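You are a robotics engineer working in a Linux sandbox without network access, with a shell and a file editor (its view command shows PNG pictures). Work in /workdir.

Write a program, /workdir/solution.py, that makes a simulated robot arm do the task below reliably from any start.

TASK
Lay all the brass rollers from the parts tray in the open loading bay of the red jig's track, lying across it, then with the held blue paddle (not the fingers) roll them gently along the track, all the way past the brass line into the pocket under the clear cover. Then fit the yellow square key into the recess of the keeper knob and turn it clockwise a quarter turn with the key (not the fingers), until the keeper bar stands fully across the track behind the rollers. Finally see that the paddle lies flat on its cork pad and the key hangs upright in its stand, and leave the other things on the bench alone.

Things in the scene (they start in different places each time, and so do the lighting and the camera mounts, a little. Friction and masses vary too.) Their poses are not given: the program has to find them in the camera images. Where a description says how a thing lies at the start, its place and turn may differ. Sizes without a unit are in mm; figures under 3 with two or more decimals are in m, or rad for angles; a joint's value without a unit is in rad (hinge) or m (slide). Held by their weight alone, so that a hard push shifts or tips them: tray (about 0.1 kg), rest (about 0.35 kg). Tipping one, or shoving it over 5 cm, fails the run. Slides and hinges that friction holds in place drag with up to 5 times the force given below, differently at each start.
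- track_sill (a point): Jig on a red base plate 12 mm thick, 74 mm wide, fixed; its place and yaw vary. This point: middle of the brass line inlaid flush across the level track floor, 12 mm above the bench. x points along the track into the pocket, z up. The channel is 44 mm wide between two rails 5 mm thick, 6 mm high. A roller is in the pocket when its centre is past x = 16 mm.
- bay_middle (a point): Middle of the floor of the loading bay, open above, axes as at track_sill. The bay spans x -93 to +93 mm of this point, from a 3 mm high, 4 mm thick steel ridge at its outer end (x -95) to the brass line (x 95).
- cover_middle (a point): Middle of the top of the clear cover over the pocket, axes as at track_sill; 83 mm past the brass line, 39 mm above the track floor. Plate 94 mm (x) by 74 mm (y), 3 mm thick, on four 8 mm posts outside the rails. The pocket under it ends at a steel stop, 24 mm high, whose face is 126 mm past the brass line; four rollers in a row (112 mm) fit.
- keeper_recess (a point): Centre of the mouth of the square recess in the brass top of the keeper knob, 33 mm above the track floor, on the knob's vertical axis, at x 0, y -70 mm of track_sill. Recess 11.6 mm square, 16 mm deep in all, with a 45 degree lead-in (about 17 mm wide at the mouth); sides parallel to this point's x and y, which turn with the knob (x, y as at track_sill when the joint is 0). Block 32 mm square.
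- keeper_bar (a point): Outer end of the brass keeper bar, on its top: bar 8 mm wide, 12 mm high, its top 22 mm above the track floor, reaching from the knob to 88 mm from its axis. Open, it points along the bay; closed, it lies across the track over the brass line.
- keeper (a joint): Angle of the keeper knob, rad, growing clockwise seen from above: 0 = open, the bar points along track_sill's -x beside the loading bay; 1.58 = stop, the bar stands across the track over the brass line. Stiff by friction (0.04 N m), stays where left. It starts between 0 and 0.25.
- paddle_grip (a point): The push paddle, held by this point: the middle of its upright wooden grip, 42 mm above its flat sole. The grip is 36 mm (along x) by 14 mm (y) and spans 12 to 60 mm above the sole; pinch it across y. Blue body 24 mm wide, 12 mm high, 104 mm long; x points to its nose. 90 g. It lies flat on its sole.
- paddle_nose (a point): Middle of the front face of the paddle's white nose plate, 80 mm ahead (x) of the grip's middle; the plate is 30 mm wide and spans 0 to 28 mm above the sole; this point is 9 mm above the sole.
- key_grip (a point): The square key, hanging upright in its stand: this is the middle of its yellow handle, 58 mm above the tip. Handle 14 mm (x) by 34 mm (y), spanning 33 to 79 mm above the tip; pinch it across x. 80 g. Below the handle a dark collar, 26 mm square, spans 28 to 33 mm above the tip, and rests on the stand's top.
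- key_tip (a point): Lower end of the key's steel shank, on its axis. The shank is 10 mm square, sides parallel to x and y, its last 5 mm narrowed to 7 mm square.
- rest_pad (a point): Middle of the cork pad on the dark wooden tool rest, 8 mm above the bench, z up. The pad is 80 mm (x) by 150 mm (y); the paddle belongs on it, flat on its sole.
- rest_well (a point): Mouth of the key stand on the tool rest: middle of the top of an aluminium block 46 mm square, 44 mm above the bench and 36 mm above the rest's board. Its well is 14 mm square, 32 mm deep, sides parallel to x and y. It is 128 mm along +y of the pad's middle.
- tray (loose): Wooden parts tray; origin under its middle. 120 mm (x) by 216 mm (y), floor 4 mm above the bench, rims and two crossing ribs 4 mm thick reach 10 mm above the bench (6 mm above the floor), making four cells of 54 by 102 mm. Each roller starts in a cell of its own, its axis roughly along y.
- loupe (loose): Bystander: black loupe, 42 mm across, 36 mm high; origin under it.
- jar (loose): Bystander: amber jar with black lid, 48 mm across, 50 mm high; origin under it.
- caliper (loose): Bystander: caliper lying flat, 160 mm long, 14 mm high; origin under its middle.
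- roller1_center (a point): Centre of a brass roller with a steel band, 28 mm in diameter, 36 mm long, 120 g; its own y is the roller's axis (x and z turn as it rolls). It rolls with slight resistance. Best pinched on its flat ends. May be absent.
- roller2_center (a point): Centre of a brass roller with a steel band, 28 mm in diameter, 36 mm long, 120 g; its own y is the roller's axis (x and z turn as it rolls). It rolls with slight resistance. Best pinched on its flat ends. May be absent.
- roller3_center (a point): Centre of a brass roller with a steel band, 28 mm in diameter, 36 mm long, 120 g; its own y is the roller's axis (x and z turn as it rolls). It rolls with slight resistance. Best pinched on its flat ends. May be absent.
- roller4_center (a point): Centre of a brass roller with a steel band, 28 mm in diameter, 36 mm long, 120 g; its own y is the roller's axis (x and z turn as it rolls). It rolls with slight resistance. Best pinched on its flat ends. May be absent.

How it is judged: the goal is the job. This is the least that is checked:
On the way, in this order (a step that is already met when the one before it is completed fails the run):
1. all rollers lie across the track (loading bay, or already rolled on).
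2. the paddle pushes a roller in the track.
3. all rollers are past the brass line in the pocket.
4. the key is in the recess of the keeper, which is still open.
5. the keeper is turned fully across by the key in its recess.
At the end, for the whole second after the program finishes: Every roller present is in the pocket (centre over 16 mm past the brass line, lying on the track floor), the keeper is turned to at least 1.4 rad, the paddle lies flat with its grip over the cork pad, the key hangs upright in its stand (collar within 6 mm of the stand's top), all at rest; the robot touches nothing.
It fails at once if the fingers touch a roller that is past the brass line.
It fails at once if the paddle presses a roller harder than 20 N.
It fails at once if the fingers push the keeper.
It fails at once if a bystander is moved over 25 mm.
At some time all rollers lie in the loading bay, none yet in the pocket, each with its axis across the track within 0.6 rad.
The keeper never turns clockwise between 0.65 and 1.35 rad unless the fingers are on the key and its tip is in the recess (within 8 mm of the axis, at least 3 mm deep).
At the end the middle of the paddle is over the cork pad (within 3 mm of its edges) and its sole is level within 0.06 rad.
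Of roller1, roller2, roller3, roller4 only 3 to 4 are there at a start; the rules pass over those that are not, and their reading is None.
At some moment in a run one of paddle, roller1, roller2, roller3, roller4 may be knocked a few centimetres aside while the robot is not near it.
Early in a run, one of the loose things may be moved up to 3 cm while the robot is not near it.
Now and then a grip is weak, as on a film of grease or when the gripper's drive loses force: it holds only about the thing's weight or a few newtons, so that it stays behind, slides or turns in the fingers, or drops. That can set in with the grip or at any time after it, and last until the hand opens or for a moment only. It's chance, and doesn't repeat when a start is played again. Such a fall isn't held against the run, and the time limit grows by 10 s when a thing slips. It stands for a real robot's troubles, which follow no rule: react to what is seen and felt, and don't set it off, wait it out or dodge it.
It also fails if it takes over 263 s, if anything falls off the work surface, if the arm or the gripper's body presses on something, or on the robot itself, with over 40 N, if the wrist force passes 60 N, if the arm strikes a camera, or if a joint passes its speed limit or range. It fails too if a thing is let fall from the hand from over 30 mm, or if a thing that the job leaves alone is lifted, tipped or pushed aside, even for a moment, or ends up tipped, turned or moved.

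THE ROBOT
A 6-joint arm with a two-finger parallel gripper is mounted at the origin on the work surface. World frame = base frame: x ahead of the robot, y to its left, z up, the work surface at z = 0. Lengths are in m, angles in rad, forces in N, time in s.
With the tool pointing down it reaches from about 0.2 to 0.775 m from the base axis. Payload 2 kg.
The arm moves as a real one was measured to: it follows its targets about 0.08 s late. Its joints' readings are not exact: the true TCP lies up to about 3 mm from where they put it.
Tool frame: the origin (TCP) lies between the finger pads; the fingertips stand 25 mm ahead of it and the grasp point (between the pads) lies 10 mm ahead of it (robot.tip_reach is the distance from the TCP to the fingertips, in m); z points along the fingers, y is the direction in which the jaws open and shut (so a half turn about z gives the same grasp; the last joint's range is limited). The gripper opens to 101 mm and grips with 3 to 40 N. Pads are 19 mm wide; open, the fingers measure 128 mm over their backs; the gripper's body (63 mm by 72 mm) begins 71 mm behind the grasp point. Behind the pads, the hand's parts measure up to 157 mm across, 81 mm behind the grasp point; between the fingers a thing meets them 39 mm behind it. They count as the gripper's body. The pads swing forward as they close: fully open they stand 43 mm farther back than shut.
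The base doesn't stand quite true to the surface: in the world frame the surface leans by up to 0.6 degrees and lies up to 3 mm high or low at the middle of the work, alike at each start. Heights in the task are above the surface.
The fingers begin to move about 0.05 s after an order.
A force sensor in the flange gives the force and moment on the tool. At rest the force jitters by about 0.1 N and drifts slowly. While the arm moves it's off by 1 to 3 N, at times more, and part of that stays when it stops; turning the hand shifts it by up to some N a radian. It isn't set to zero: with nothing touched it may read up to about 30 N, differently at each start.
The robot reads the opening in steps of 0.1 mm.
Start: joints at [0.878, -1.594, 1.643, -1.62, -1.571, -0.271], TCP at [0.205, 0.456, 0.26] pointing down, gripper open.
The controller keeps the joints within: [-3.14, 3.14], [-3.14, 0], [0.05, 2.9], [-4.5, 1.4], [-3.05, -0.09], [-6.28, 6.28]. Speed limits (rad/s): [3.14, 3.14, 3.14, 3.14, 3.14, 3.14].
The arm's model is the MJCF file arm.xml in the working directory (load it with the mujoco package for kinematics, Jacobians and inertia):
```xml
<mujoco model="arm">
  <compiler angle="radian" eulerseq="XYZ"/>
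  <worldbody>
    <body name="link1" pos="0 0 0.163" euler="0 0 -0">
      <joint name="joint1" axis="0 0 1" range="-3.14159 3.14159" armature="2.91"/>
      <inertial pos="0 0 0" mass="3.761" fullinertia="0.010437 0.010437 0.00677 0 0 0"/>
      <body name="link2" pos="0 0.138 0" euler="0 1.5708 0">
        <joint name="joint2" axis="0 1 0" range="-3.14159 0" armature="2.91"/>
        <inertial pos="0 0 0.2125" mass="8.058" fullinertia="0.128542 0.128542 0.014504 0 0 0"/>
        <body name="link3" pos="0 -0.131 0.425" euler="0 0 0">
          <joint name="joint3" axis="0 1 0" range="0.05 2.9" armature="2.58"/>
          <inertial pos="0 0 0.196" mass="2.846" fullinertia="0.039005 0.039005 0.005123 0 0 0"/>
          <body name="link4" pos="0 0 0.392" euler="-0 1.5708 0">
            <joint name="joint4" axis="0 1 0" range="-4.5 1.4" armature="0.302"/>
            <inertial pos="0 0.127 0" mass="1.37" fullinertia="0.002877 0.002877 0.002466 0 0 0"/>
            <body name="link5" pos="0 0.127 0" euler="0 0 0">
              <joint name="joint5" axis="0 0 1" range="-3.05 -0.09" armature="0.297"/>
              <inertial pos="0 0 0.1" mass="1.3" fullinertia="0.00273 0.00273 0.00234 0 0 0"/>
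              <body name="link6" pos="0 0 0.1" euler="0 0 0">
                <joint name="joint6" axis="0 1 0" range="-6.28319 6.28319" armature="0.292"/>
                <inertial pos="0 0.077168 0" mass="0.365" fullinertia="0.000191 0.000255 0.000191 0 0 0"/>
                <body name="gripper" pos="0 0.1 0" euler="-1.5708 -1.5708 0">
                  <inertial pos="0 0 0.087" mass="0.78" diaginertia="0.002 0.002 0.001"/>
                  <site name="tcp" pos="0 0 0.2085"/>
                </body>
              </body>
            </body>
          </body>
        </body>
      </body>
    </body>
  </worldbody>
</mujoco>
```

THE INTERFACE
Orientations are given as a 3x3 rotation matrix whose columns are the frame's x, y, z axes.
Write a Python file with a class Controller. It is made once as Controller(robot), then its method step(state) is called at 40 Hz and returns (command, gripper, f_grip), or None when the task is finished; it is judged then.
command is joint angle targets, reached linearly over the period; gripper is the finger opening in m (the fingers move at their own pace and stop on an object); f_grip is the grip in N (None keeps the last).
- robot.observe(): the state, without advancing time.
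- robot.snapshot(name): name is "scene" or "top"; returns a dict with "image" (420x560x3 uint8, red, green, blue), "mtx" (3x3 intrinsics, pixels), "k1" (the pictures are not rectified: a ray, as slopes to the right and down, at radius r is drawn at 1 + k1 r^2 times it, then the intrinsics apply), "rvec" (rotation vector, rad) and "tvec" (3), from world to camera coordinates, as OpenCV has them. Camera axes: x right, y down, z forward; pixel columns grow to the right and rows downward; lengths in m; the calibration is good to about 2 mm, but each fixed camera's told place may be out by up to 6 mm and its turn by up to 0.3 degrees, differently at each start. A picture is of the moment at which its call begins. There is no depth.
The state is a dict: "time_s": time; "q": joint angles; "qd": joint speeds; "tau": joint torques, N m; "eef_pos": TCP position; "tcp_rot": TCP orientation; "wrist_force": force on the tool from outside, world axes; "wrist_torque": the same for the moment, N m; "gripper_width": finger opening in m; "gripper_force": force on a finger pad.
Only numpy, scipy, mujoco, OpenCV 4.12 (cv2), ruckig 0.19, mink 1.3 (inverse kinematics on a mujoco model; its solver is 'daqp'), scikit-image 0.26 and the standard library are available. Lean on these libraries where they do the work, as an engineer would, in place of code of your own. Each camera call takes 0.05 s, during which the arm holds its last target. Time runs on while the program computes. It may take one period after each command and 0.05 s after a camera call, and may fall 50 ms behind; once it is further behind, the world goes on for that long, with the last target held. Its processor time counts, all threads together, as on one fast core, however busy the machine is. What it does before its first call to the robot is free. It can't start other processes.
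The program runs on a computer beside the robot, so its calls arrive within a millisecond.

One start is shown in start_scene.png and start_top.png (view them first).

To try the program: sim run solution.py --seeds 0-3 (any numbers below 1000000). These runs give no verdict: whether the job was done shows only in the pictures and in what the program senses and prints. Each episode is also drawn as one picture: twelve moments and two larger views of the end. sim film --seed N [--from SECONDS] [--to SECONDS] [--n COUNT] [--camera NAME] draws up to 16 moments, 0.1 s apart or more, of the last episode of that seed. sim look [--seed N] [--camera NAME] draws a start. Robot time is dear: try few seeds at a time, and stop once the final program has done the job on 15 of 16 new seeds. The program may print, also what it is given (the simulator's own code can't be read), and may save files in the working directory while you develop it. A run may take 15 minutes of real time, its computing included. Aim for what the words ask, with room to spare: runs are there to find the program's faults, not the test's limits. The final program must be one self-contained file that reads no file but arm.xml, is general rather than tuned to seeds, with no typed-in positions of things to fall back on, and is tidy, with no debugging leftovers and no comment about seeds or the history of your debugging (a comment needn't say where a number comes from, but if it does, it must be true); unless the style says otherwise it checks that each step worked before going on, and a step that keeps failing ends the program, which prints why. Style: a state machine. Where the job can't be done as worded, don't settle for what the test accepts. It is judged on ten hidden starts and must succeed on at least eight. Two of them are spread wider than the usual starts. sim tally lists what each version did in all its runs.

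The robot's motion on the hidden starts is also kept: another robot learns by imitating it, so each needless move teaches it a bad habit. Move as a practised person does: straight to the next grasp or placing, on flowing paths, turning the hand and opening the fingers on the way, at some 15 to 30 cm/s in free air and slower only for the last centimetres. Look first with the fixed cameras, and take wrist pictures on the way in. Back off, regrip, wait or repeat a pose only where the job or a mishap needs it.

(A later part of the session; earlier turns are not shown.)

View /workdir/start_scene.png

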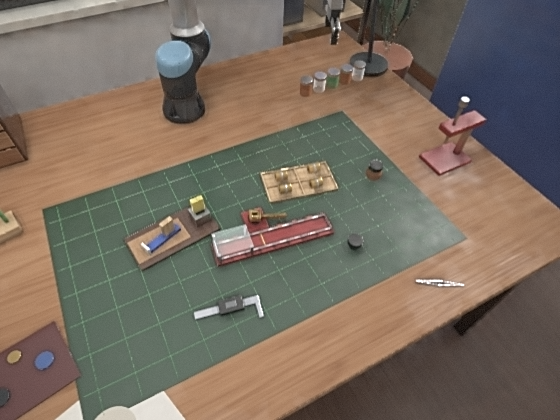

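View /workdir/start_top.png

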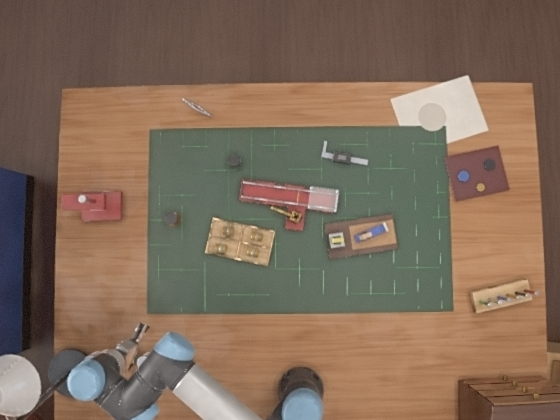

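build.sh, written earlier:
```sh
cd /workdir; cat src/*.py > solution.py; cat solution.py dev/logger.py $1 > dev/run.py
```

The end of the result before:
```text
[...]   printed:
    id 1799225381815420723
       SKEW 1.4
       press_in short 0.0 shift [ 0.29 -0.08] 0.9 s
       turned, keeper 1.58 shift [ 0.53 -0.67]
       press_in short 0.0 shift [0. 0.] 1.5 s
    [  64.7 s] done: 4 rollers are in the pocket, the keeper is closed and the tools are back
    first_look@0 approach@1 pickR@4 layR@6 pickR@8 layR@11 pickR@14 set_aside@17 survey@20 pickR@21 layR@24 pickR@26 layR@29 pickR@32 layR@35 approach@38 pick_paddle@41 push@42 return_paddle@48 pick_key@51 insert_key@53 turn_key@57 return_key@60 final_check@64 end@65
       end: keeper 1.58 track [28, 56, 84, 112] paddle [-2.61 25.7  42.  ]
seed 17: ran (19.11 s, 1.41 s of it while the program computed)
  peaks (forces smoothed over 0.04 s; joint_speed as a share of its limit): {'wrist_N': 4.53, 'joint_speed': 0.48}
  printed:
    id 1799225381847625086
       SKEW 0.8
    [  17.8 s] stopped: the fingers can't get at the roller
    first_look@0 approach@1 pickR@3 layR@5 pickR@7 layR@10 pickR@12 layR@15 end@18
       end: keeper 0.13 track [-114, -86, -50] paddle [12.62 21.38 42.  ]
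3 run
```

```bash
cd /workdir && dev/py dev/looks.py 1799225381847625086 7 20 3; dev/py - <<'E'
from util2 import *
R=read(1799225381847625086);S=scene_at(R,len(R['look'])-1);C=Controller(None);C.scene=S;st,h,o,w=R['tick'][-1];C.q=st['q'];C.target=h
T=S.jig@S.crooked()[0];print(S.crooked())
for g in C.ways_to_pinch(A_ROLLER,T): print(g.hand,g.width,g.opening,S.clearance(apply(hand_pose(g.hand), np.vstack([hand_points(g.opening), hand_points(g.width)])),T)*1e3)
E
```

View /tmp/a.png

```text
3 7.2 lay_roller keeper 0.13 [(-116, 0, 0.0)] [(425.0, 251.0, 18.0, 0.34)]
4 9.6 pick_roller keeper 0.13 [(-115, 0, -0.04)] [(425.0, 251.0, 18.0, 0.34)]
5 12.2 lay_roller keeper 0.13 [(-115, 0, -0.04), (-82, 0, 0.0)] []
6 14.9 pick_roller keeper 0.13 [(-114, -2, 2.32), (-86, 0, -0.05)] []
7 17.7 lay_roller keeper 0.13 [(-114, -2, 2.32), (-86, 0, -0.05), (-50, 0, 0.0)] []
[array([[-0.68, -0.73,  0.  , -0.11],
       [ 0.73, -0.68,  0.  , -0.  ],
       [ 0.  ,  0.  ,  1.  ,  0.01],
       [ 0.  ,  0.  ,  0.  ,  1.  ]])]
[0.71 0.1  0.04 0.71 0.  ] 0.036 0.05399999999999999 -8.757346678306012
[0.71 0.1  0.04 0.71 0.  ] 0.036 0.046 -8.757346678306012
[0.71 0.1  0.05 0.71 0.  ] 0.036 0.05399999999999999 -9.405578401004714
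[0.71 0.1  0.05 0.71 0.  ] 0.036 0.046 -9.405578401004714
[0.71 0.1  0.04 0.71 0.45] 0.036 0.05399999999999999 -10.287650298723209
[0.71 0.1  0.04 0.71 0.45] 0.036 0.046 -10.287650298723209
[0.71 0.1  0.04 0.71 0.45] 0.036 0.05399999999999999 -9.039001259386795
[0.71 0.1  0.04 0.71 0.45] 0.036 0.046 -9.039001259386795
[ 0.7   0.09  0.04  0.71 -0.45] 0.036 0.05399999999999999 -10.911974818391442
[ 0.7   0.09  0.04  0.71 -0.45] 0.036 0.046 -10.911974818391442
[ 0.7   0.09  0.04  0.71 -0.45] 0.036 0.05399999999999999 -8.837756475738686
[ 0.7   0.09  0.04  0.71 -0.45] 0.036 0.046 -8.468651125501061
[0.71 0.1  0.04 2.28 0.  ] 0.028 0.046 -6.843586694053647
[0.71 0.1  0.04 2.28 0.  ] 0.028 0.038 -6.843586694053647
[0.71 0.1  0.05 2.28 0.  ] 0.028 0.046 -6.843586694053647
[0.71 0.1  0.05 2.28 0.  ] 0.028 0.038 -6.843586694053647
```

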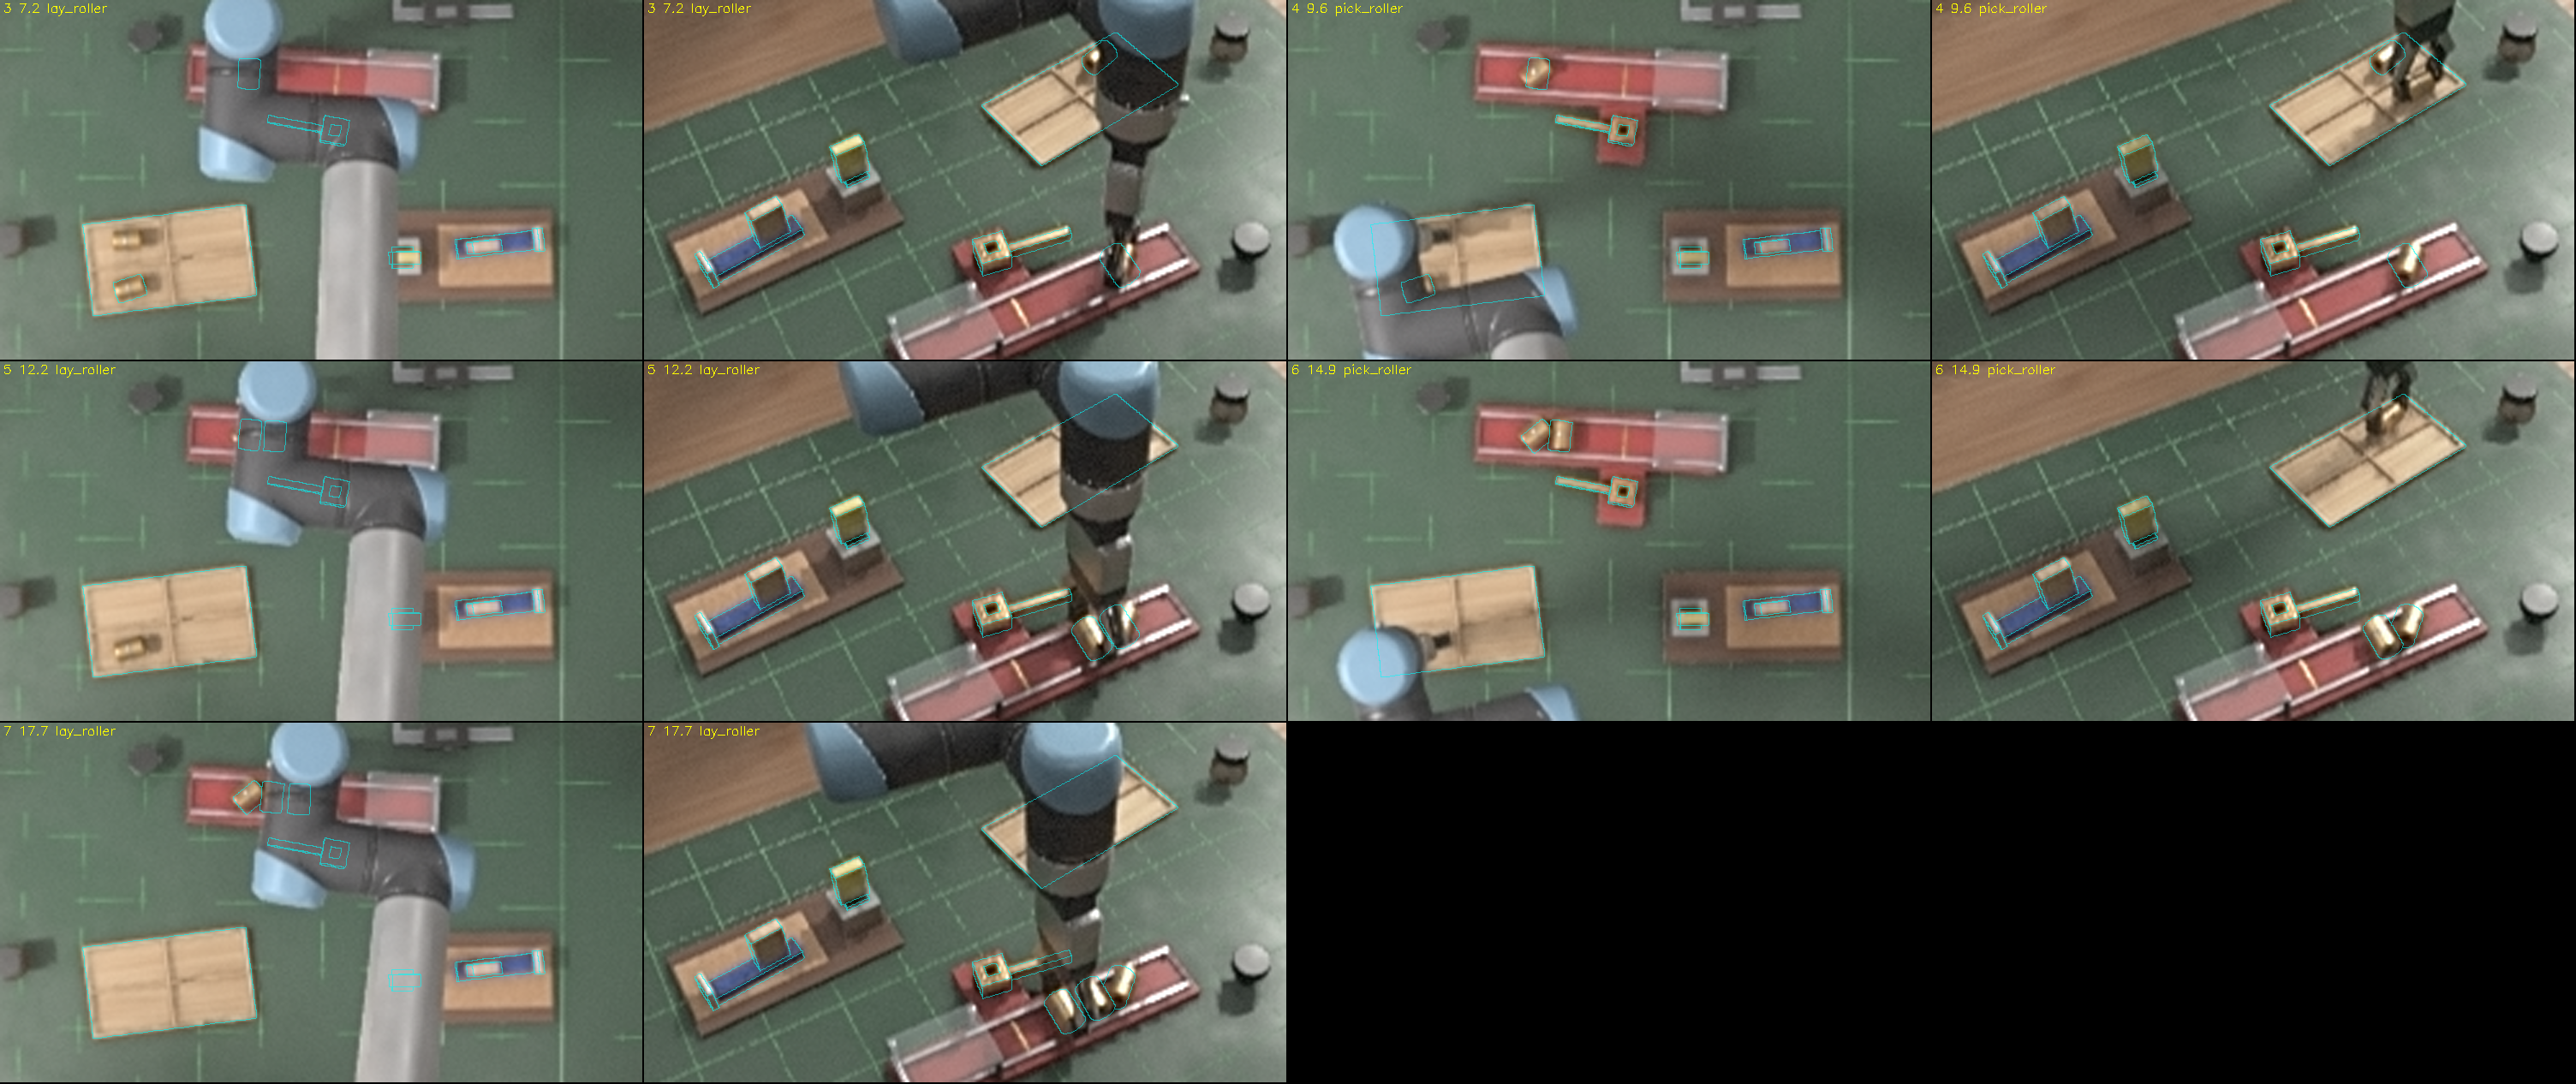

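```bash
cd /workdir && dev/py - <<'E'
from sub import *
sub(S,"scores[0] + 8000","scores[0] + 3000",
"""                    least = min(least, gap.min() - 0.002 * (shape is KEEPER))
""","""                    gap = gap.min() - 0.002 * (shape is KEEPER)  # the fingers may not push the keeper
                    least = min(least, gap / 4 if gap < 0 and shape is ROLLER else gap)  # a roller gives way
""",
"""        room = np.min([np.abs(slots - T[0, 3]) for T in self.track] + [np.full_like(slots, pitch)], axis=0)
""","""        gaps = [np.abs(slots - T[0, 3]) - 0.02 * (abs(T[1, 1]) < 0.9) for T in self.track]
        room = np.min(gaps + [np.full_like(slots, pitch)], axis=0)
""")
E
sh dev/build.sh; sim run dev/run.py --seeds 18-25 | grep -v drawn
```

```text
seed 18: ran (52.17 s, 1.92 s of it while the program computed)
  peaks (forces smoothed over 0.04 s; joint_speed as a share of its limit): {'wrist_N': 7.62, 'joint_speed': 0.51}
  printed:
    id 1799225587173104526
    [  10.0 s] pick_roller: the fingers closed to 0 mm, not on the roller
       press_in short 0.0 shift [ 0.4  -0.44] 1.0 s
    [  42.2 s] turn_key: the keeper stopped at 0.97 rad
    [  43.4 s] turn_key: the grip on the key gave way
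       turned, keeper 1.58 shift [ 1.18 -0.59]
       press_in short 0.0 shift [0. 0.] 1.6 s
    [  50.7 s] done: 3 rollers are in the pocket, the keeper is closed and the tools are back
    first_look@0 approach@1 pickR@3 layR@5 pickR@7 recover@10 survey@11 pickR@12 layR@14 pickR@17 layR@19 pick_paddle@22 push@25 return_paddle@32 pick_key@35 insert_key@37 turn_key@41 regrip@42 turn_key@43 regrip@43 turn_key@44 return_key@46 final_check@50 end@51
       end: keeper 1.58 track [56, 84, 112] paddle [-1.64 25.32 42.  ]
seed 19: ran (43.43 s, 1.72 s of it while the program computed)
  peaks (forces smoothed over 0.04 s; joint_speed as a share of its limit): {'wrist_N': 4.28, 'joint_speed': 0.67}
  printed:
    id 1799225587182496103
       press_in short 0.0 shift [ 0.57 -0.5 ] 1.0 s
       turned, keeper 1.58 shift [ 0.1 -1.4]
       press_in short 0.0 shift [0. 0.] 1.6 s
    [  42.0 s] done: 3 rollers are in the pocket, the keeper is closed and the tools are back
    first_look@0 approach@1 pickR@4 layR@5 pickR@7 layR@10 pickR@12 layR@14 pick_paddle@17 push@20 return_paddle@26 pick_key@29 insert_key@32 turn_key@35 return_key@38 final_check@41 end@42
       end: keeper 1.58 track [56, 84, 112] paddle [-0.67 25.1  42.  ]
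seed 20: ran (51.95 s, 1.93 s of it while the program computed)
  peaks (forces smoothed over 0.04 s; joint_speed as a share of its limit): {'wrist_N': 4.65, 'joint_speed': 0.53}
  printed:
    id 1799225587149060429
    [  23.1 s] the paddle has moved in the fingers
       press_in short 0.0 shift [0.32 0.  ] 0.9 s
       turned, keeper 1.58 shift [-0.64 -1.23]
       press_in short 0.0 shift [0. 0.] 1.5 s
    [  50.5 s] done: 3 rollers are in the pocket, the keeper is closed and the tools are back
    first_look@0 approach@1 pickR@4 layR@5 pickR@7 layR@10 pickR@12 layR@15 pick_paddle@17 push@21 return_paddle@23 pick_paddle@27 push@28 return_paddle@34 pick_key@38 insert_key@40 turn_key@43 return_key@46 final_check@50 end@50
       end: keeper 1.58 track [56, 84, 112] paddle [ 0.14 23.89 42.  ]
seed 21: ran (51.69 s, 2.27 s of it while the program computed)
  peaks (forces smoothed over 0.04 s; joint_speed as a share of its limit): {'wrist_N': 4.44, 'joint_speed': 0.43}
  printed:
    id 1799225587129439315
       press_in short 0.0 shift [0. 0.] 0.9 s
       turned, keeper 1.58 shift [-1.15 -0.68]
       press_in short 0.0 shift [0. 0.] 1.6 s
    [  47.8 s] the paddle has moved in the fingers
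    [  50.2 s] done: 3 rollers are in the pocket, the keeper is closed and the tools are back
    first_look@0 approach@1 pickR@4 layR@5 pickR@8 layR@10 pickR@13 layR@15 pick_paddle@18 push@21 return_paddle@28 pick_key@31 insert_key@33 turn_key@36 return_key@40 final_check@43 pick_paddle@44 return_paddle@47 final_check@49 end@50
       end: keeper 1.58 track [56, 84, 112] paddle [ 0.54 24.89 42.  ]
seed 22: ran (51.0 s, 1.72 s of it while the program computed)
  peaks (forces smoothed over 0.04 s; joint_speed as a share of its limit): {'wrist_N': 11.73, 'joint_speed': 0.52}
  printed:
    id 1799225639816909350
       press_in short 0.0 shift [-1.27 -0.95] 1.4 s
       turned, keeper 1.58 shift [-1.03 -1.29]
       press_in short 0.0 shift [0. 0.] 1.5 s
    [  49.5 s] done: 4 rollers are in the pocket, the keeper is closed and the tools are back
    first_look@0 approach@1 pickR@4 layR@5 pickR@7 layR@10 pickR@12 layR@15 pickR@17 layR@20 pick_paddle@23 push@26 return_paddle@33 pick_key@36 insert_key@38 turn_key@42 return_key@45 final_check@49 end@50
       end: keeper 1.58 track [28, 56, 84, 112] paddle [ 0.72 25.65 42.  ]
seed 23: ran (50.43 s, 1.57 s of it while the program computed)
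  peaks (forces smoothed over 0.04 s; joint_speed as a share of its limit): {'wrist_N': 22.52, 'joint_speed': 0.47}
  printed:
    id 1799225640293709971
    [  11.7 s] lay_roller: the grip on the roller gave way
    [  21.8 s] the roller touched down 2 mm early
       press_in short 0.0 shift [-0.66  0.01] 1.0 s
    [  41.0 s] turn_key: the keeper stopped at 1.09 rad
    [  43.2 s] turn_key: the keeper stopped at 1.44 rad
    [  45.1 s] turn_key: the keeper stopped at 1.46 rad
    [  47.1 s] turn_key: the keeper stopped at 1.46 rad
    [  49.0 s] turn_key: the keeper stopped at 1.46 rad
    [  49.0 s] stopped: turn_key keeps failing: the keeper stopped at 1.46 rad
    first_look@0 approach@1 pickR@4 layR@6 pickR@9 layR@11 regrip@12 layR@13 pickR@16 layR@19 pick_paddle@22 push@25 return_paddle@30 pick_key@33 insert_key@35 turn_key@39 regrip@41 turn_key@42 regrip@43 turn_key@44 regrip@45 turn_key@46 regrip@47 turn_key@48 end@49
       end: keeper 1.46 track [56, 84, 112] paddle [-0.01 25.   42.  ]
seed 24: ran (51.41 s, 1.71 s of it while the program computed)
  peaks (forces smoothed over 0.04 s; joint_speed as a share of its limit): {'wrist_N': 4.24, 'joint_speed': 0.53}
  printed:
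    id 1799225647007631553
       press_in short 0.0 shift [ 0.17 -0.27] 0.9 s
       turned, keeper 1.58 shift [ 0.32 -0.66]
       press_in short 0.0 shift [0. 0.] 1.6 s
    [  50.0 s] done: 4 rollers are in the pocket, the keeper is closed and the tools are back
    first_look@0 approach@1 pickR@4 layR@6 pickR@8 layR@11 pickR@14 layR@17 pickR@19 layR@22 pick_paddle@25 push@28 return_paddle@33 pick_key@36 insert_key@38 turn_key@42 return_key@45 final_check@49 end@50
       end: keeper 1.58 track [28, 56, 84, 112] paddle [-1.79 24.71 42.  ]
seed 25: ran (54.35 s, 1.77 s of it while the program computed)
  peaks (forces smoothed over 0.04 s; joint_speed as a share of its limit): {'wrist_N': 4.75, 'joint_speed': 0.47}
  printed:
    id 1799225649669697297
       press_in short 0.0 shift [ 0.51 -0.03] 0.9 s
       turned, keeper 1.58 shift [1.17 0.02]
       press_in short 0.0 shift [0. 0.] 1.6 s
    [  52.9 s] done: 4 rollers are in the pocket, the keeper is closed and the tools are back
    first_look@0 approach@1 pickR@5 layR@6 pickR@9 layR@12 pickR@15 layR@18 pickR@21 layR@24 pick_paddle@28 push@30 return_paddle@36 pick_key@39 insert_key@41 turn_key@45 return_key@48 final_check@52 end@53
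       end: keeper 1.58 track [28, 56, 84, 112] paddle [-2.12 26.23 42.  ]
8 run
```

```bash
cd /workdir && dev/py - <<'E'
from util2 import *
R=read(1799225640293709971);trace(R,39,45.2,3)
R=read(1799225587173104526);print();trace(R,41,43.5,3)
E
dev/py dev/looks.py 1799225587173104526 6 13 3; cp /tmp/a.png /tmp/b.png;  dev/py dev/looks.py 1799225587129439315 43 49 3;cp /tmp/a.png /tmp/d.png; dev/py dev/looks.py 1799225640293709971 41 44 3; dev/py -c "
import cv2,numpy as np;cv2.imwrite('/tmp/c.png',np.vstack([cv2.imread('/tmp/%s.png'%k) for k in 'bda']))"; dev/py dev/grip.py 1799225587129439315 | tail -3
```

View /tmp/c.png

```text
39.00 insert_key [621.86  14.83 100.94] [2.91 0.  ] [-0.08  0.02  1.69] [0. 0. 0. 0. 0. 0.] 13.1 34.7
39.08 insert_key [621.77  14.83  99.44] [2.91 0.  ] [-0.09  0.02  1.72] [ 0.07  0.58 -0.43  0.01 -0.15  0.01] 13.1 34.7
39.15 insert_key [621.71  14.83  97.94] [2.91 0.  ] [-0.09  0.02  1.74] [ 1.25  0.38 -0.22  0.01 -0.24  0.04] 13.1 34.7
39.23 turn_key [621.7   14.83  97.44] [2.91 0.  ] [-0.13  0.02  0.75] [ 0.51  0.35 -0.46 -0.   -0.32  0.  ] 13.1 34.7
39.30 turn_key [621.7   14.83  97.44] [ 2.9 -0. ] [-0.17  0.02 -0.08] [ 0.18  0.76 -0.56 -0.01 -0.41 -0.01] 13.1 34.7
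39.38 turn_key [621.7   14.83  97.44] [ 2.87 -0.  ] [-0.14  0.01 -0.14] [ 0.27  1.09 -0.78  0.02 -0.36 -0.  ] 13.1 34.7
39.45 turn_key [621.7   14.83  97.44] [ 2.82 -0.  ] [-0.14  0.02 -0.15] [ 0.34 -0.17 -0.52  0.02 -0.32  0.  ] 13.1 34.7
39.52 turn_key [621.7   14.83  97.44] [ 2.75 -0.  ] [-0.17  0.   -0.15] [-0.    0.94 -1.04 -0.05 -0.18  0.  ] 13.1 34.6
39.60 turn_key [621.68  14.83  97.44] [ 2.66 -0.  ] [-0.24 -0.02 -0.2 ] [-0.1   0.67 -0.01 -0.19  0.14  0.03] 13.1 34.7
39.67 turn_key [621.59  14.83  97.44] [ 2.57 -0.  ] [-0.27 -0.07 -0.25] [-0.14  0.72 -1.29 -0.22  0.32  0.07] 13.1 34.7
39.75 turn_key [621.53  14.83  97.44] [ 2.48 -0.  ] [-0.26 -0.04 -0.25] [ 0.91  0.26 -1.17 -0.15  0.1   0.2 ] 13.1 34.6
39.83 turn_key [621.52  14.83  97.44] [ 2.39 -0.  ] [-0.27 -0.01 -0.25] [ 0.57  0.34 -2.05 -0.1  -0.05  0.2 ] 13.1 34.6
39.90 turn_key [621.52  14.83  97.44] [ 2.3 -0. ] [-0.26  0.02 -0.25] [ 2.36  0.39 -2.13 -0.03 -0.15  0.25] 13.1 34.6
39.98 turn_key [621.52  14.83  97.44] [ 2.21 -0.  ] [-0.25  0.04 -0.25] [ 3.44  1.02 -1.77  0.03 -0.24  0.27] 13.1 34.6
40.05 turn_key [621.52  14.83  97.44] [ 2.12 -0.  ] [-0.23  0.07 -0.24] [ 3.42  0.84 -1.15  0.08 -0.32  0.3 ] 13.1 34.5
40.12 turn_key [621.52  14.83  97.44] [ 2.03 -0.  ] [-0.21  0.09 -0.25] [ 4.18  1.42 -2.    0.11 -0.41  0.34] 13.1 34.5
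40.20 turn_key [621.52  14.83  97.44] [ 1.94 -0.  ] [-0.19  0.11 -0.25] [ 4.77  1.43 -1.56  0.15 -0.5   0.35] 13.1 34.5
40.27 turn_key [621.52  14.83  97.44] [ 1.85 -0.  ] [-0.16  0.12 -0.25] [ 5.93 -0.04 -1.66  0.18 -0.6   0.43] 13.1 34.5
40.35 turn_key [621.52  14.83  97.44] [ 1.76 -0.  ] [-0.13  0.14 -0.24] [ 6.41  0.45 -2.04  0.21 -0.7   0.45] 13.1 34.6
40.42 turn_key [621.54  14.83  97.44] [ 1.67 -0.  ] [-0.13  0.15 -0.24] [ 6.64  0.9  -2.99  0.22 -0.83  0.47] 13.1 34.6
40.50 turn_key [621.56  14.83  97.44] [1.64 0.  ] [-0.11  0.16 -0.24] [ 7.22 -0.18 -2.27  0.24 -0.89  0.54] 13.1 34.6
40.58 turn_key [621.56  14.83  97.44] [1.66 0.  ] [-0.08  0.16 -0.24] [ 8.1  -0.59 -2.5   0.24 -0.87  0.55] 13.1 34.6
40.65 turn_key [621.56  14.83  97.44] [1.71 0.  ] [-0.08  0.15 -0.23] [ 7.5   0.46 -2.57  0.25 -0.84  0.44] 13.1 34.6
40.73 turn_key [621.56  14.83  97.44] [1.76 0.  ] [-0.09  0.14 -0.21] [ 7.05  0.52 -1.56  0.25 -0.66  0.39] 13.1 34.7
40.80 turn_key [621.56  14.83  97.44] [1.78 0.  ] [-0.09  0.14 -0.17] [ 6.71 -0.54 -1.04  0.24 -0.54  0.36] 13.1 34.8
40.88 turn_key [621.56  14.83  97.44] [1.79 0.  ] [-0.09  0.12 -0.13] [ 5.74  0.45 -0.85  0.19 -0.5   0.32] 13.1 34.9
40.95 regrip [621.56  14.83  97.44] [1.79 0.  ] [-0.09  0.1  -0.12] [ 5.9   0.32 -0.76  0.18 -0.5   0.32] 13.1 34.9
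41.12 regrip [621.56  14.83  97.44] [1.79 0.  ] [-0.1   0.1  -0.12] [ 5.97 -0.01 -1.11  0.18 -0.51  0.33] 13.1 34.9
41.20 regrip [621.56  14.83  97.44] [1.79 0.  ] [-0.08  0.08 -0.12] [ 6.16 -0.33 -0.2   0.04 -0.59  0.32] 15.2 0.0
41.27 regrip [621.56  14.83  97.44] [1.79 0.  ] [-0.    0.01 -0.01] [ 6.16 -0.56  0.28 -0.01 -0.58  0.33] 24.5 0.0
41.35 regrip [621.56  14.83  97.44] [1.79 0.  ] [ 0.   -0.    0.01] [ 6.13 -0.65  0.31 -0.01 -0.59  0.32] 25.9 0.0
41.42 regrip [621.56  14.83  97.44] [1.79 0.  ] [-0.   -0.01 -0.01] [ 5.91 -0.65  0.26 -0.01 -0.58  0.33] 25.9 0.0
41.50 regrip [621.56  14.83  97.44] [1.79 0.  ] [ 0.   -0.    0.01] [ 6.04 -0.58  0.21 -0.01 -0.58  0.32] 25.9 0.0
41.58 regrip [621.56  14.83  97.44] [1.79 0.  ] [ 0.   -0.    0.01] [ 5.98 -0.41 -0.02 -0.01 -0.58  0.32] 24.0 0.0
41.75 regrip [621.56  14.83  97.44] [1.79 0.  ] [0.01 0.   0.06] [ 5.8  -0.5   1.11  0.03 -0.44  0.33] 13.8 8.5
41.83 regrip [621.56  14.83  97.44] [1.79 0.  ] [0.08 0.   0.23] [ 5.43 -0.    3.13  0.05 -0.27  0.32] 13.0 40.4
41.90 regrip [621.56  14.83  97.44] [1.79 0.  ] [ 0.08 -0.    0.23] [ 5.43 -0.16  3.29  0.05 -0.29  0.32] 13.0 40.4
41.98 regrip [621.56  14.83  97.44] [1.79 0.  ] [ 0.08 -0.    0.22] [ 5.58 -0.1   2.96  0.04 -0.28  0.31] 13.0 40.4
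42.05 regrip [621.56  14.83  97.44] [1.79 0.  ] [ 0.08 -0.    0.22] [ 5.64 -0.04  3.19  0.05 -0.28  0.32] 13.0 40.4
42.12 turn_key [621.56  14.83  97.44] [1.79 0.  ] [0.07 0.   0.23] [ 5.56  0.01  3.15  0.04 -0.29  0.32] 13.0 40.4
42.20 turn_key [621.56  14.83  97.44] [ 1.77 -0.  ] [0.07 0.   0.22] [ 5.42 -0.02  2.94  0.04 -0.29  0.31] 13.0 40.4
42.27 turn_key [621.56  14.83  97.44] [ 1.73 -0.  ] [0.08 0.   0.22] [ 5.08 -0.33  3.19  0.06 -0.26  0.33] 13.0 40.3
42.35 turn_key [621.56  14.83  97.44] [ 1.67 -0.  ] [0.05 0.   0.22] [ 5.52 -0.36  3.71  0.06 -0.14  0.36] 13.0 40.4
42.42 turn_key [621.56  14.83  97.44] [ 1.59 -0.  ] [0.05 0.01 0.22] [ 6.05 -0.27  3.38  0.06 -0.17  0.49] 13.0 40.4
42.50 turn_key [621.56  14.83  97.44] [ 1.5 -0. ] [0.06 0.02 0.22] [ 7.3  -0.38  3.27  0.04 -0.29  0.57] 13.0 40.4
42.58 turn_key [621.56  14.83  97.44] [ 1.41 -0.  ] [0.08 0.02 0.21] [ 6.9  -2.18  2.09  0.05 -0.37  0.65] 13.0 40.4
42.65 turn_key [621.56  14.83  97.44] [ 1.33 -0.  ] [0.1  0.01 0.22] [ 6.28 -1.96  1.29  0.02 -0.46  0.69] 13.0 40.4
42.73 turn_key [621.56  14.83  97.44] [1.31 0.  ] [0.12 0.   0.22] [ 7.04 -2.03  1.52  0.01 -0.52  0.72] 13.0 40.4
42.80 turn_key [621.56  14.83  97.44] [1.33 0.  ] [0.12 0.01 0.22] [ 7.24 -1.75  1.61  0.01 -0.53  0.72] 13.0 40.3
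42.88 turn_key [621.56  14.83  97.44] [1.38 0.  ] [0.12 0.01 0.22] [ 7.21 -1.71  2.09  0.02 -0.48  0.64] 13.0 40.3
42.95 turn_key [621.56  14.83  97.44] [1.43 0.  ] [0.11 0.01 0.23] [ 7.51 -2.09  2.29  0.04 -0.44  0.58] 13.0 40.3
43.02 turn_key [621.56  14.83  97.44] [1.45 0.  ] [0.1  0.01 0.22] [ 6.68 -1.68  1.8   0.04 -0.43  0.55] 13.0 40.3
43.10 turn_key [621.56  14.83  97.44] [1.46 0.  ] [ 0.11 -0.01  0.22] [ 7.18 -1.67  1.86  0.03 -0.47  0.52] 13.0 40.3
43.17 regrip [621.56  14.83  97.44] [1.46 0.  ] [ 0.12 -0.    0.23] [ 7.45 -1.09  2.46  0.03 -0.47  0.49] 13.0 40.3
43.35 regrip [621.56  14.83  97.44] [1.46 0.  ] [ 0.11 -0.    0.22] [ 7.24 -1.32  2.43  0.03 -0.46  0.5 ] 13.0 40.3
43.42 regrip [621.56  14.83  97.44] [1.46 0.  ] [0.07 0.01 0.17] [ 7.73 -1.26  0.02 -0.02 -0.58  0.51] 15.1 0.0
43.50 regrip [621.56  14.83  97.44] [1.46 0.  ] [-0.    0.    0.02] [ 7.35 -1.62  0.11 -0.01 -0.57  0.51] 24.4 0.0
43.58 regrip [621.56  14.83  97.44] [1.46 0.  ] [-0.  0.  0.] [ 7.15 -1.72  0.04 -0.02 -0.57  0.51] 25.9 0.0
43.65 regrip [621.56  14.83  97.44] [1.46 0.  ] [-0.  0.  0.] [ 7.37 -1.5   0.27 -0.01 -0.58  0.51] 25.9 0.0
43.73 regrip [621.56  14.83  97.44] [1.46 0.  ] [-0.    0.    0.01] [ 7.41 -1.55  0.17 -0.02 -0.57  0.51] 25.9 0.0
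43.80 regrip [621.56  14.83  97.44] [1.46 0.  ] [-0.01  0.01 -0.  ] [ 7.26 -1.96  0.13 -0.02 -0.58  0.51] 24.0 0.0
43.98 regrip [621.56  14.83  97.44] [1.46 0.  ] [ 0.03 -0.    0.06] [ 7.58 -1.49  0.83 -0.01 -0.56  0.51] 13.8 8.6
44.05 regrip [621.56  14.83  97.44] [1.46 0.  ] [ 0.11 -0.02  0.22] [ 6.72 -1.8   2.34  0.02 -0.41  0.52] 13.0 40.4
44.12 regrip [621.56  14.83  97.44] [1.46 0.  ] [ 0.11 -0.01  0.23] [ 7.01 -1.79  2.41  0.01 -0.42  0.51] 13.0 40.4
44.20 regrip [621.56  14.83  97.44] [1.46 0.  ] [ 0.1  -0.01  0.22] [ 6.73 -1.7   2.49  0.01 -0.42  0.52] 13.0 40.4
44.27 regrip [621.56  14.83  97.44] [1.46 0.  ] [ 0.11 -0.01  0.23] [ 6.8  -1.7   2.34  0.02 -0.43  0.51] 13.0 40.4
44.35 turn_key [621.56  14.83  97.44] [1.46 0.  ] [ 0.11 -0.02  0.23] [ 6.76 -1.81  2.51  0.01 -0.43  0.51] 13.0 40.4
44.42 turn_key [621.56  14.83  97.44] [ 1.44 -0.  ] [ 0.11 -0.01  0.22] [ 6.69 -1.81  2.38  0.02 -0.43  0.52] 13.0 40.4
44.50 turn_key [621.56  14.83  97.44] [ 1.4 -0. ] [ 0.11 -0.01  0.23] [ 7.14 -1.89  2.78  0.02 -0.45  0.55] 13.0 40.4
44.58 turn_key [621.56  14.83  97.44] [ 1.34 -0.  ] [ 0.09 -0.01  0.22] [ 6.61 -1.26  2.31  0.01 -0.37  0.55] 13.0 40.4
44.65 turn_key [621.56  14.83  97.44] [1.3 0. ] [ 0.09 -0.01  0.22] [ 6.79 -1.19  2.17 -0.   -0.41  0.68] 13.0 40.4
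44.73 turn_key [621.56  14.83  97.44] [1.31 0.  ] [ 0.1  -0.01  0.23] [ 6.99 -1.89  2.37 -0.03 -0.43  0.72] 13.0 40.4
44.80 turn_key [621.56  14.83  97.44] [1.36 0.  ] [ 0.1  -0.01  0.23] [ 7.78 -2.12  2.27 -0.01 -0.41  0.68] 13.0 40.4
44.88 turn_key [621.56  14.83  97.44] [1.41 0.  ] [ 0.1  -0.02  0.22] [ 6.35 -2.24  2.46  0.   -0.38  0.61] 13.0 40.4
44.95 turn_key [621.56  14.83  97.44] [1.44 0.  ] [ 0.08 -0.01  0.21] [ 6.84 -1.58  2.01  0.01 -0.36  0.54] 13.0 40.4
45.02 turn_key [621.56  14.83  97.44] [1.45 0.  ] [ 0.11 -0.02  0.23] [ 7.36 -2.2   2.41 -0.   -0.44  0.52] 13.0 40.4
45.10 turn_key [621.56  14.83  97.44] [1.45 0.  ] [ 0.11 -0.03  0.21] [ 6.46 -1.31  2.06  0.   -0.45  0.51] 13.0 40.4

41.01 turn_key [616.01  54.14  97.14] [ 2.54 -0.  ] [ 0.21 -0.33  0.08] [0. 0. 0. 0. 0. 0.] 13.1 34.5
41.08 turn_key [616.04  54.08  97.14] [ 2.45 -0.  ] [ 0.24 -0.33  0.1 ] [ 0.99 -0.07 -0.55  0.11 -0.12  0.15] 13.1 34.5
41.16 turn_key [616.07  54.05  97.14] [ 2.36 -0.  ] [ 0.23 -0.3   0.1 ] [ 0.51  1.   -1.69  0.27 -0.12  0.21] 13.1 34.5
41.23 turn_key [616.1   54.04  97.14] [ 2.27 -0.  ] [ 0.23 -0.29  0.11] [ 0.65  1.65 -1.79  0.36 -0.11  0.24] 13.1 34.5
41.31 turn_key [616.13  54.04  97.14] [ 2.18 -0.  ] [ 0.23 -0.27  0.1 ] [ 0.39  1.59 -1.16  0.39 -0.12  0.28] 13.1 34.5
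41.38 turn_key [616.17  54.04  97.14] [ 2.09 -0.  ] [ 0.23 -0.25  0.11] [ 0.54  1.91 -0.39  0.4  -0.12  0.31] 13.1 34.6
41.46 turn_key [616.2   54.04  97.14] [ 2. -0.] [ 0.23 -0.24  0.1 ] [-0.25  2.12 -0.28  0.45 -0.13  0.32] 13.1 34.6
41.53 turn_key [616.24  54.04  97.14] [ 1.91 -0.  ] [ 0.23 -0.23  0.11] [-0.24  2.47 -0.97  0.48 -0.14  0.36] 13.1 34.6
41.61 turn_key [616.28  54.04  97.14] [ 1.82 -0.  ] [ 0.24 -0.22  0.12] [ 0.28  2.52 -0.24  0.47 -0.14  0.38] 13.1 34.6
41.68 turn_key [616.32  54.04  97.14] [ 1.73 -0.  ] [ 0.24 -0.21  0.11] [ 0.46  2.93 -1.21  0.5  -0.16  0.41] 13.1 34.6
41.76 turn_key [616.32  54.04  97.14] [1.73 0.  ] [ 0.28 -0.22  0.11] [-0.14  3.33 -0.3   0.5  -0.14  0.41] 13.1 34.6
41.83 turn_key [616.32  54.04  97.14] [1.76 0.  ] [ 0.29 -0.21  0.11] [-0.02  3.14 -0.47  0.5  -0.14  0.42] 13.1 34.6
41.91 turn_key [616.32  54.04  97.14] [1.82 0.  ] [ 0.28 -0.23  0.11] [-0.24  3.11 -0.57  0.49 -0.06  0.32] 13.1 34.6
41.98 turn_key [616.32  54.04  97.14] [1.86 0.  ] [ 0.26 -0.23  0.12] [-0.32  2.82 -0.38  0.51  0.01  0.26] 13.1 34.6
42.06 turn_key [616.32  54.04  97.14] [1.88 0.  ] [ 0.25 -0.23  0.12] [-0.62  2.89 -0.94  0.52  0.06  0.24] 13.1 34.6
42.13 turn_key [616.32  54.04  97.14] [1.88 0.  ] [ 0.23 -0.22  0.11] [-1.02  3.17 -0.14  0.54  0.1   0.22] 13.1 34.6
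42.31 regrip [616.32  54.04  97.14] [1.88 0.  ] [ 0.23 -0.22  0.11] [-1.3   2.62  0.19  0.53  0.1   0.21] 13.1 34.6
42.38 regrip [616.32  54.04  97.14] [1.88 0.  ] [ 0.22 -0.22  0.1 ] [-1.01  2.85 -0.06  0.53  0.11  0.2 ] 13.1 34.6
42.46 regrip [616.32  54.04  97.14] [1.88 0.  ] [ 0.08 -0.09  0.04] [-3.12  4.12  0.47  1.    0.8   0.19] 18.2 0.0
42.53 regrip [616.32  54.04  97.14] [1.88 0.  ] [ 0.   -0.02  0.  ] [-2.93  4.11  0.58  1.01  0.78  0.19] 25.8 0.0
42.61 regrip [616.32  54.04  97.14] [1.88 0.  ] [ 0.   -0.01 -0.  ] [-2.91  4.17  0.45  1.    0.78  0.19] 25.9 0.0
42.68 regrip [616.32  54.04  97.14] [1.88 0.  ] [-0.  0. -0.] [-2.78  4.15  0.29  1.    0.78  0.19] 25.9 0.0
42.76 regrip [616.32  54.04  97.14] [1.88 0.  ] [-0.01 -0.   -0.01] [-2.66  4.19  0.32  1.    0.78  0.2 ] 25.9 0.0
42.83 regrip [616.32  54.04  97.14] [1.88 0.  ] [-0.    0.01  0.  ] [-2.65  4.26  0.2   1.    0.78  0.19] 21.0 0.0
43.01 regrip [616.32  54.04  97.14] [1.88 0.  ] [ 0.14 -0.04  0.1 ] [-2.17  4.13  0.49  0.93  0.44  0.18] 13.8 9.1
43.08 regrip [616.32  54.04  97.14] [1.88 0.  ] [ 0.18 -0.01  0.23] [-1.94  4.64 -0.11  1.03  0.53  0.19] 13.4 27.2
43.16 regrip [616.32  54.04  97.14] [1.88 0.  ] [ 0.15 -0.01  0.14] [-2.08  4.48  0.9   1.03  0.47  0.2 ] 13.5 17.6
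43.23 regrip [616.32  54.04  97.14] [1.88 0.  ] [0.14 0.   0.13] [-1.98  4.35  0.76  1.03  0.49  0.2 ] 13.6 17.0
43.31 turn_key [616.32  54.04  97.14] [1.88 0.  ] [ 0.15 -0.01  0.12] [-2.02  4.56  1.05  1.05  0.49  0.19] 13.6 17.0
43.38 regrip [616.32  54.04  97.14] [1.88 0.  ] [0.15 0.   0.13] [-2.13  4.43  0.84  1.02  0.48  0.2 ] 13.6 16.9
43.46 regrip [616.32  54.04  97.14] [1.88 0.  ] [0.15 0.   0.12] [-1.82  4.49  0.83  1.03  0.49  0.2 ] 13.6 16.9
3 7.2 lay_roller keeper 0.19 [(-116, 0, 0.0)] [(447.0, 271.0, 18.0, 0.21)]
4 9.6 pick_roller keeper 0.19 [(-115, -1, 0.02)] [(447.0, 271.0, 18.0, 0.21)]
5 11.9 survey keeper 0.19 [(-115, -1, 0.01)] [(447.0, 272.0, 18.0, 0.18), (434.0, 156.0, 18.0, 0.11)]
6 12.3 survey keeper 0.19 [(-115, -1, 0.01)] [(447.0, 272.0, 18.0, 0.18)]
16 44.0 final_check keeper 1.58 [(56, 0, 0.0), (84, 0, 0.0), (112, 0, 0.0)] []
17 46.6 pick_paddle keeper 1.58 [(56, 0, 0.0), (84, 0, 0.0), (112, 0, 0.0)] []
18 47.8 return_paddle keeper 1.58 [(56, 0, 0.0), (84, 0, 0.0), (112, 0, 0.0)] []
16 41.6 regrip keeper 1.09 [(56, 0, 0.0), (84, 0, 0.0), (112, 0, 0.0)] []
17 43.2 turn_key keeper 1.44 [(56, 0, 0.0), (84, 0, 0.0), (112, 0, 0.0)] []
18 43.9 regrip keeper 1.44 [(56, 0, 0.0), (84, 0, 0.0), (112, 0, 0.0)] []
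  21.09 pick_paddle z59 w16.0 f0.4;  21.12 pick_paddle z59 w13.4 f22.9;  21.14 push z59 w13.2 f32.1;
  33.15 pick_key z83 w16.0 f0.2;  33.17 pick_key z83 w13.4 f23.4;  33.20 pick_key z83 w13.1 f34.6;
  46.70 pick_paddle z59 w16.0 f0.0;  46.73 pick_paddle z59 w13.4 f22.2;  46.75 pick_paddle z59 w13.1 f32.8;  47.08 return_paddle z93 w13.4 f22.1;  47.10 return_paddle z99 w13.5 f17.7;  47.17 return_paddle z113 w13.6 f16.1;  48.44 return_paddle z85 w13.0 f37.2;
```

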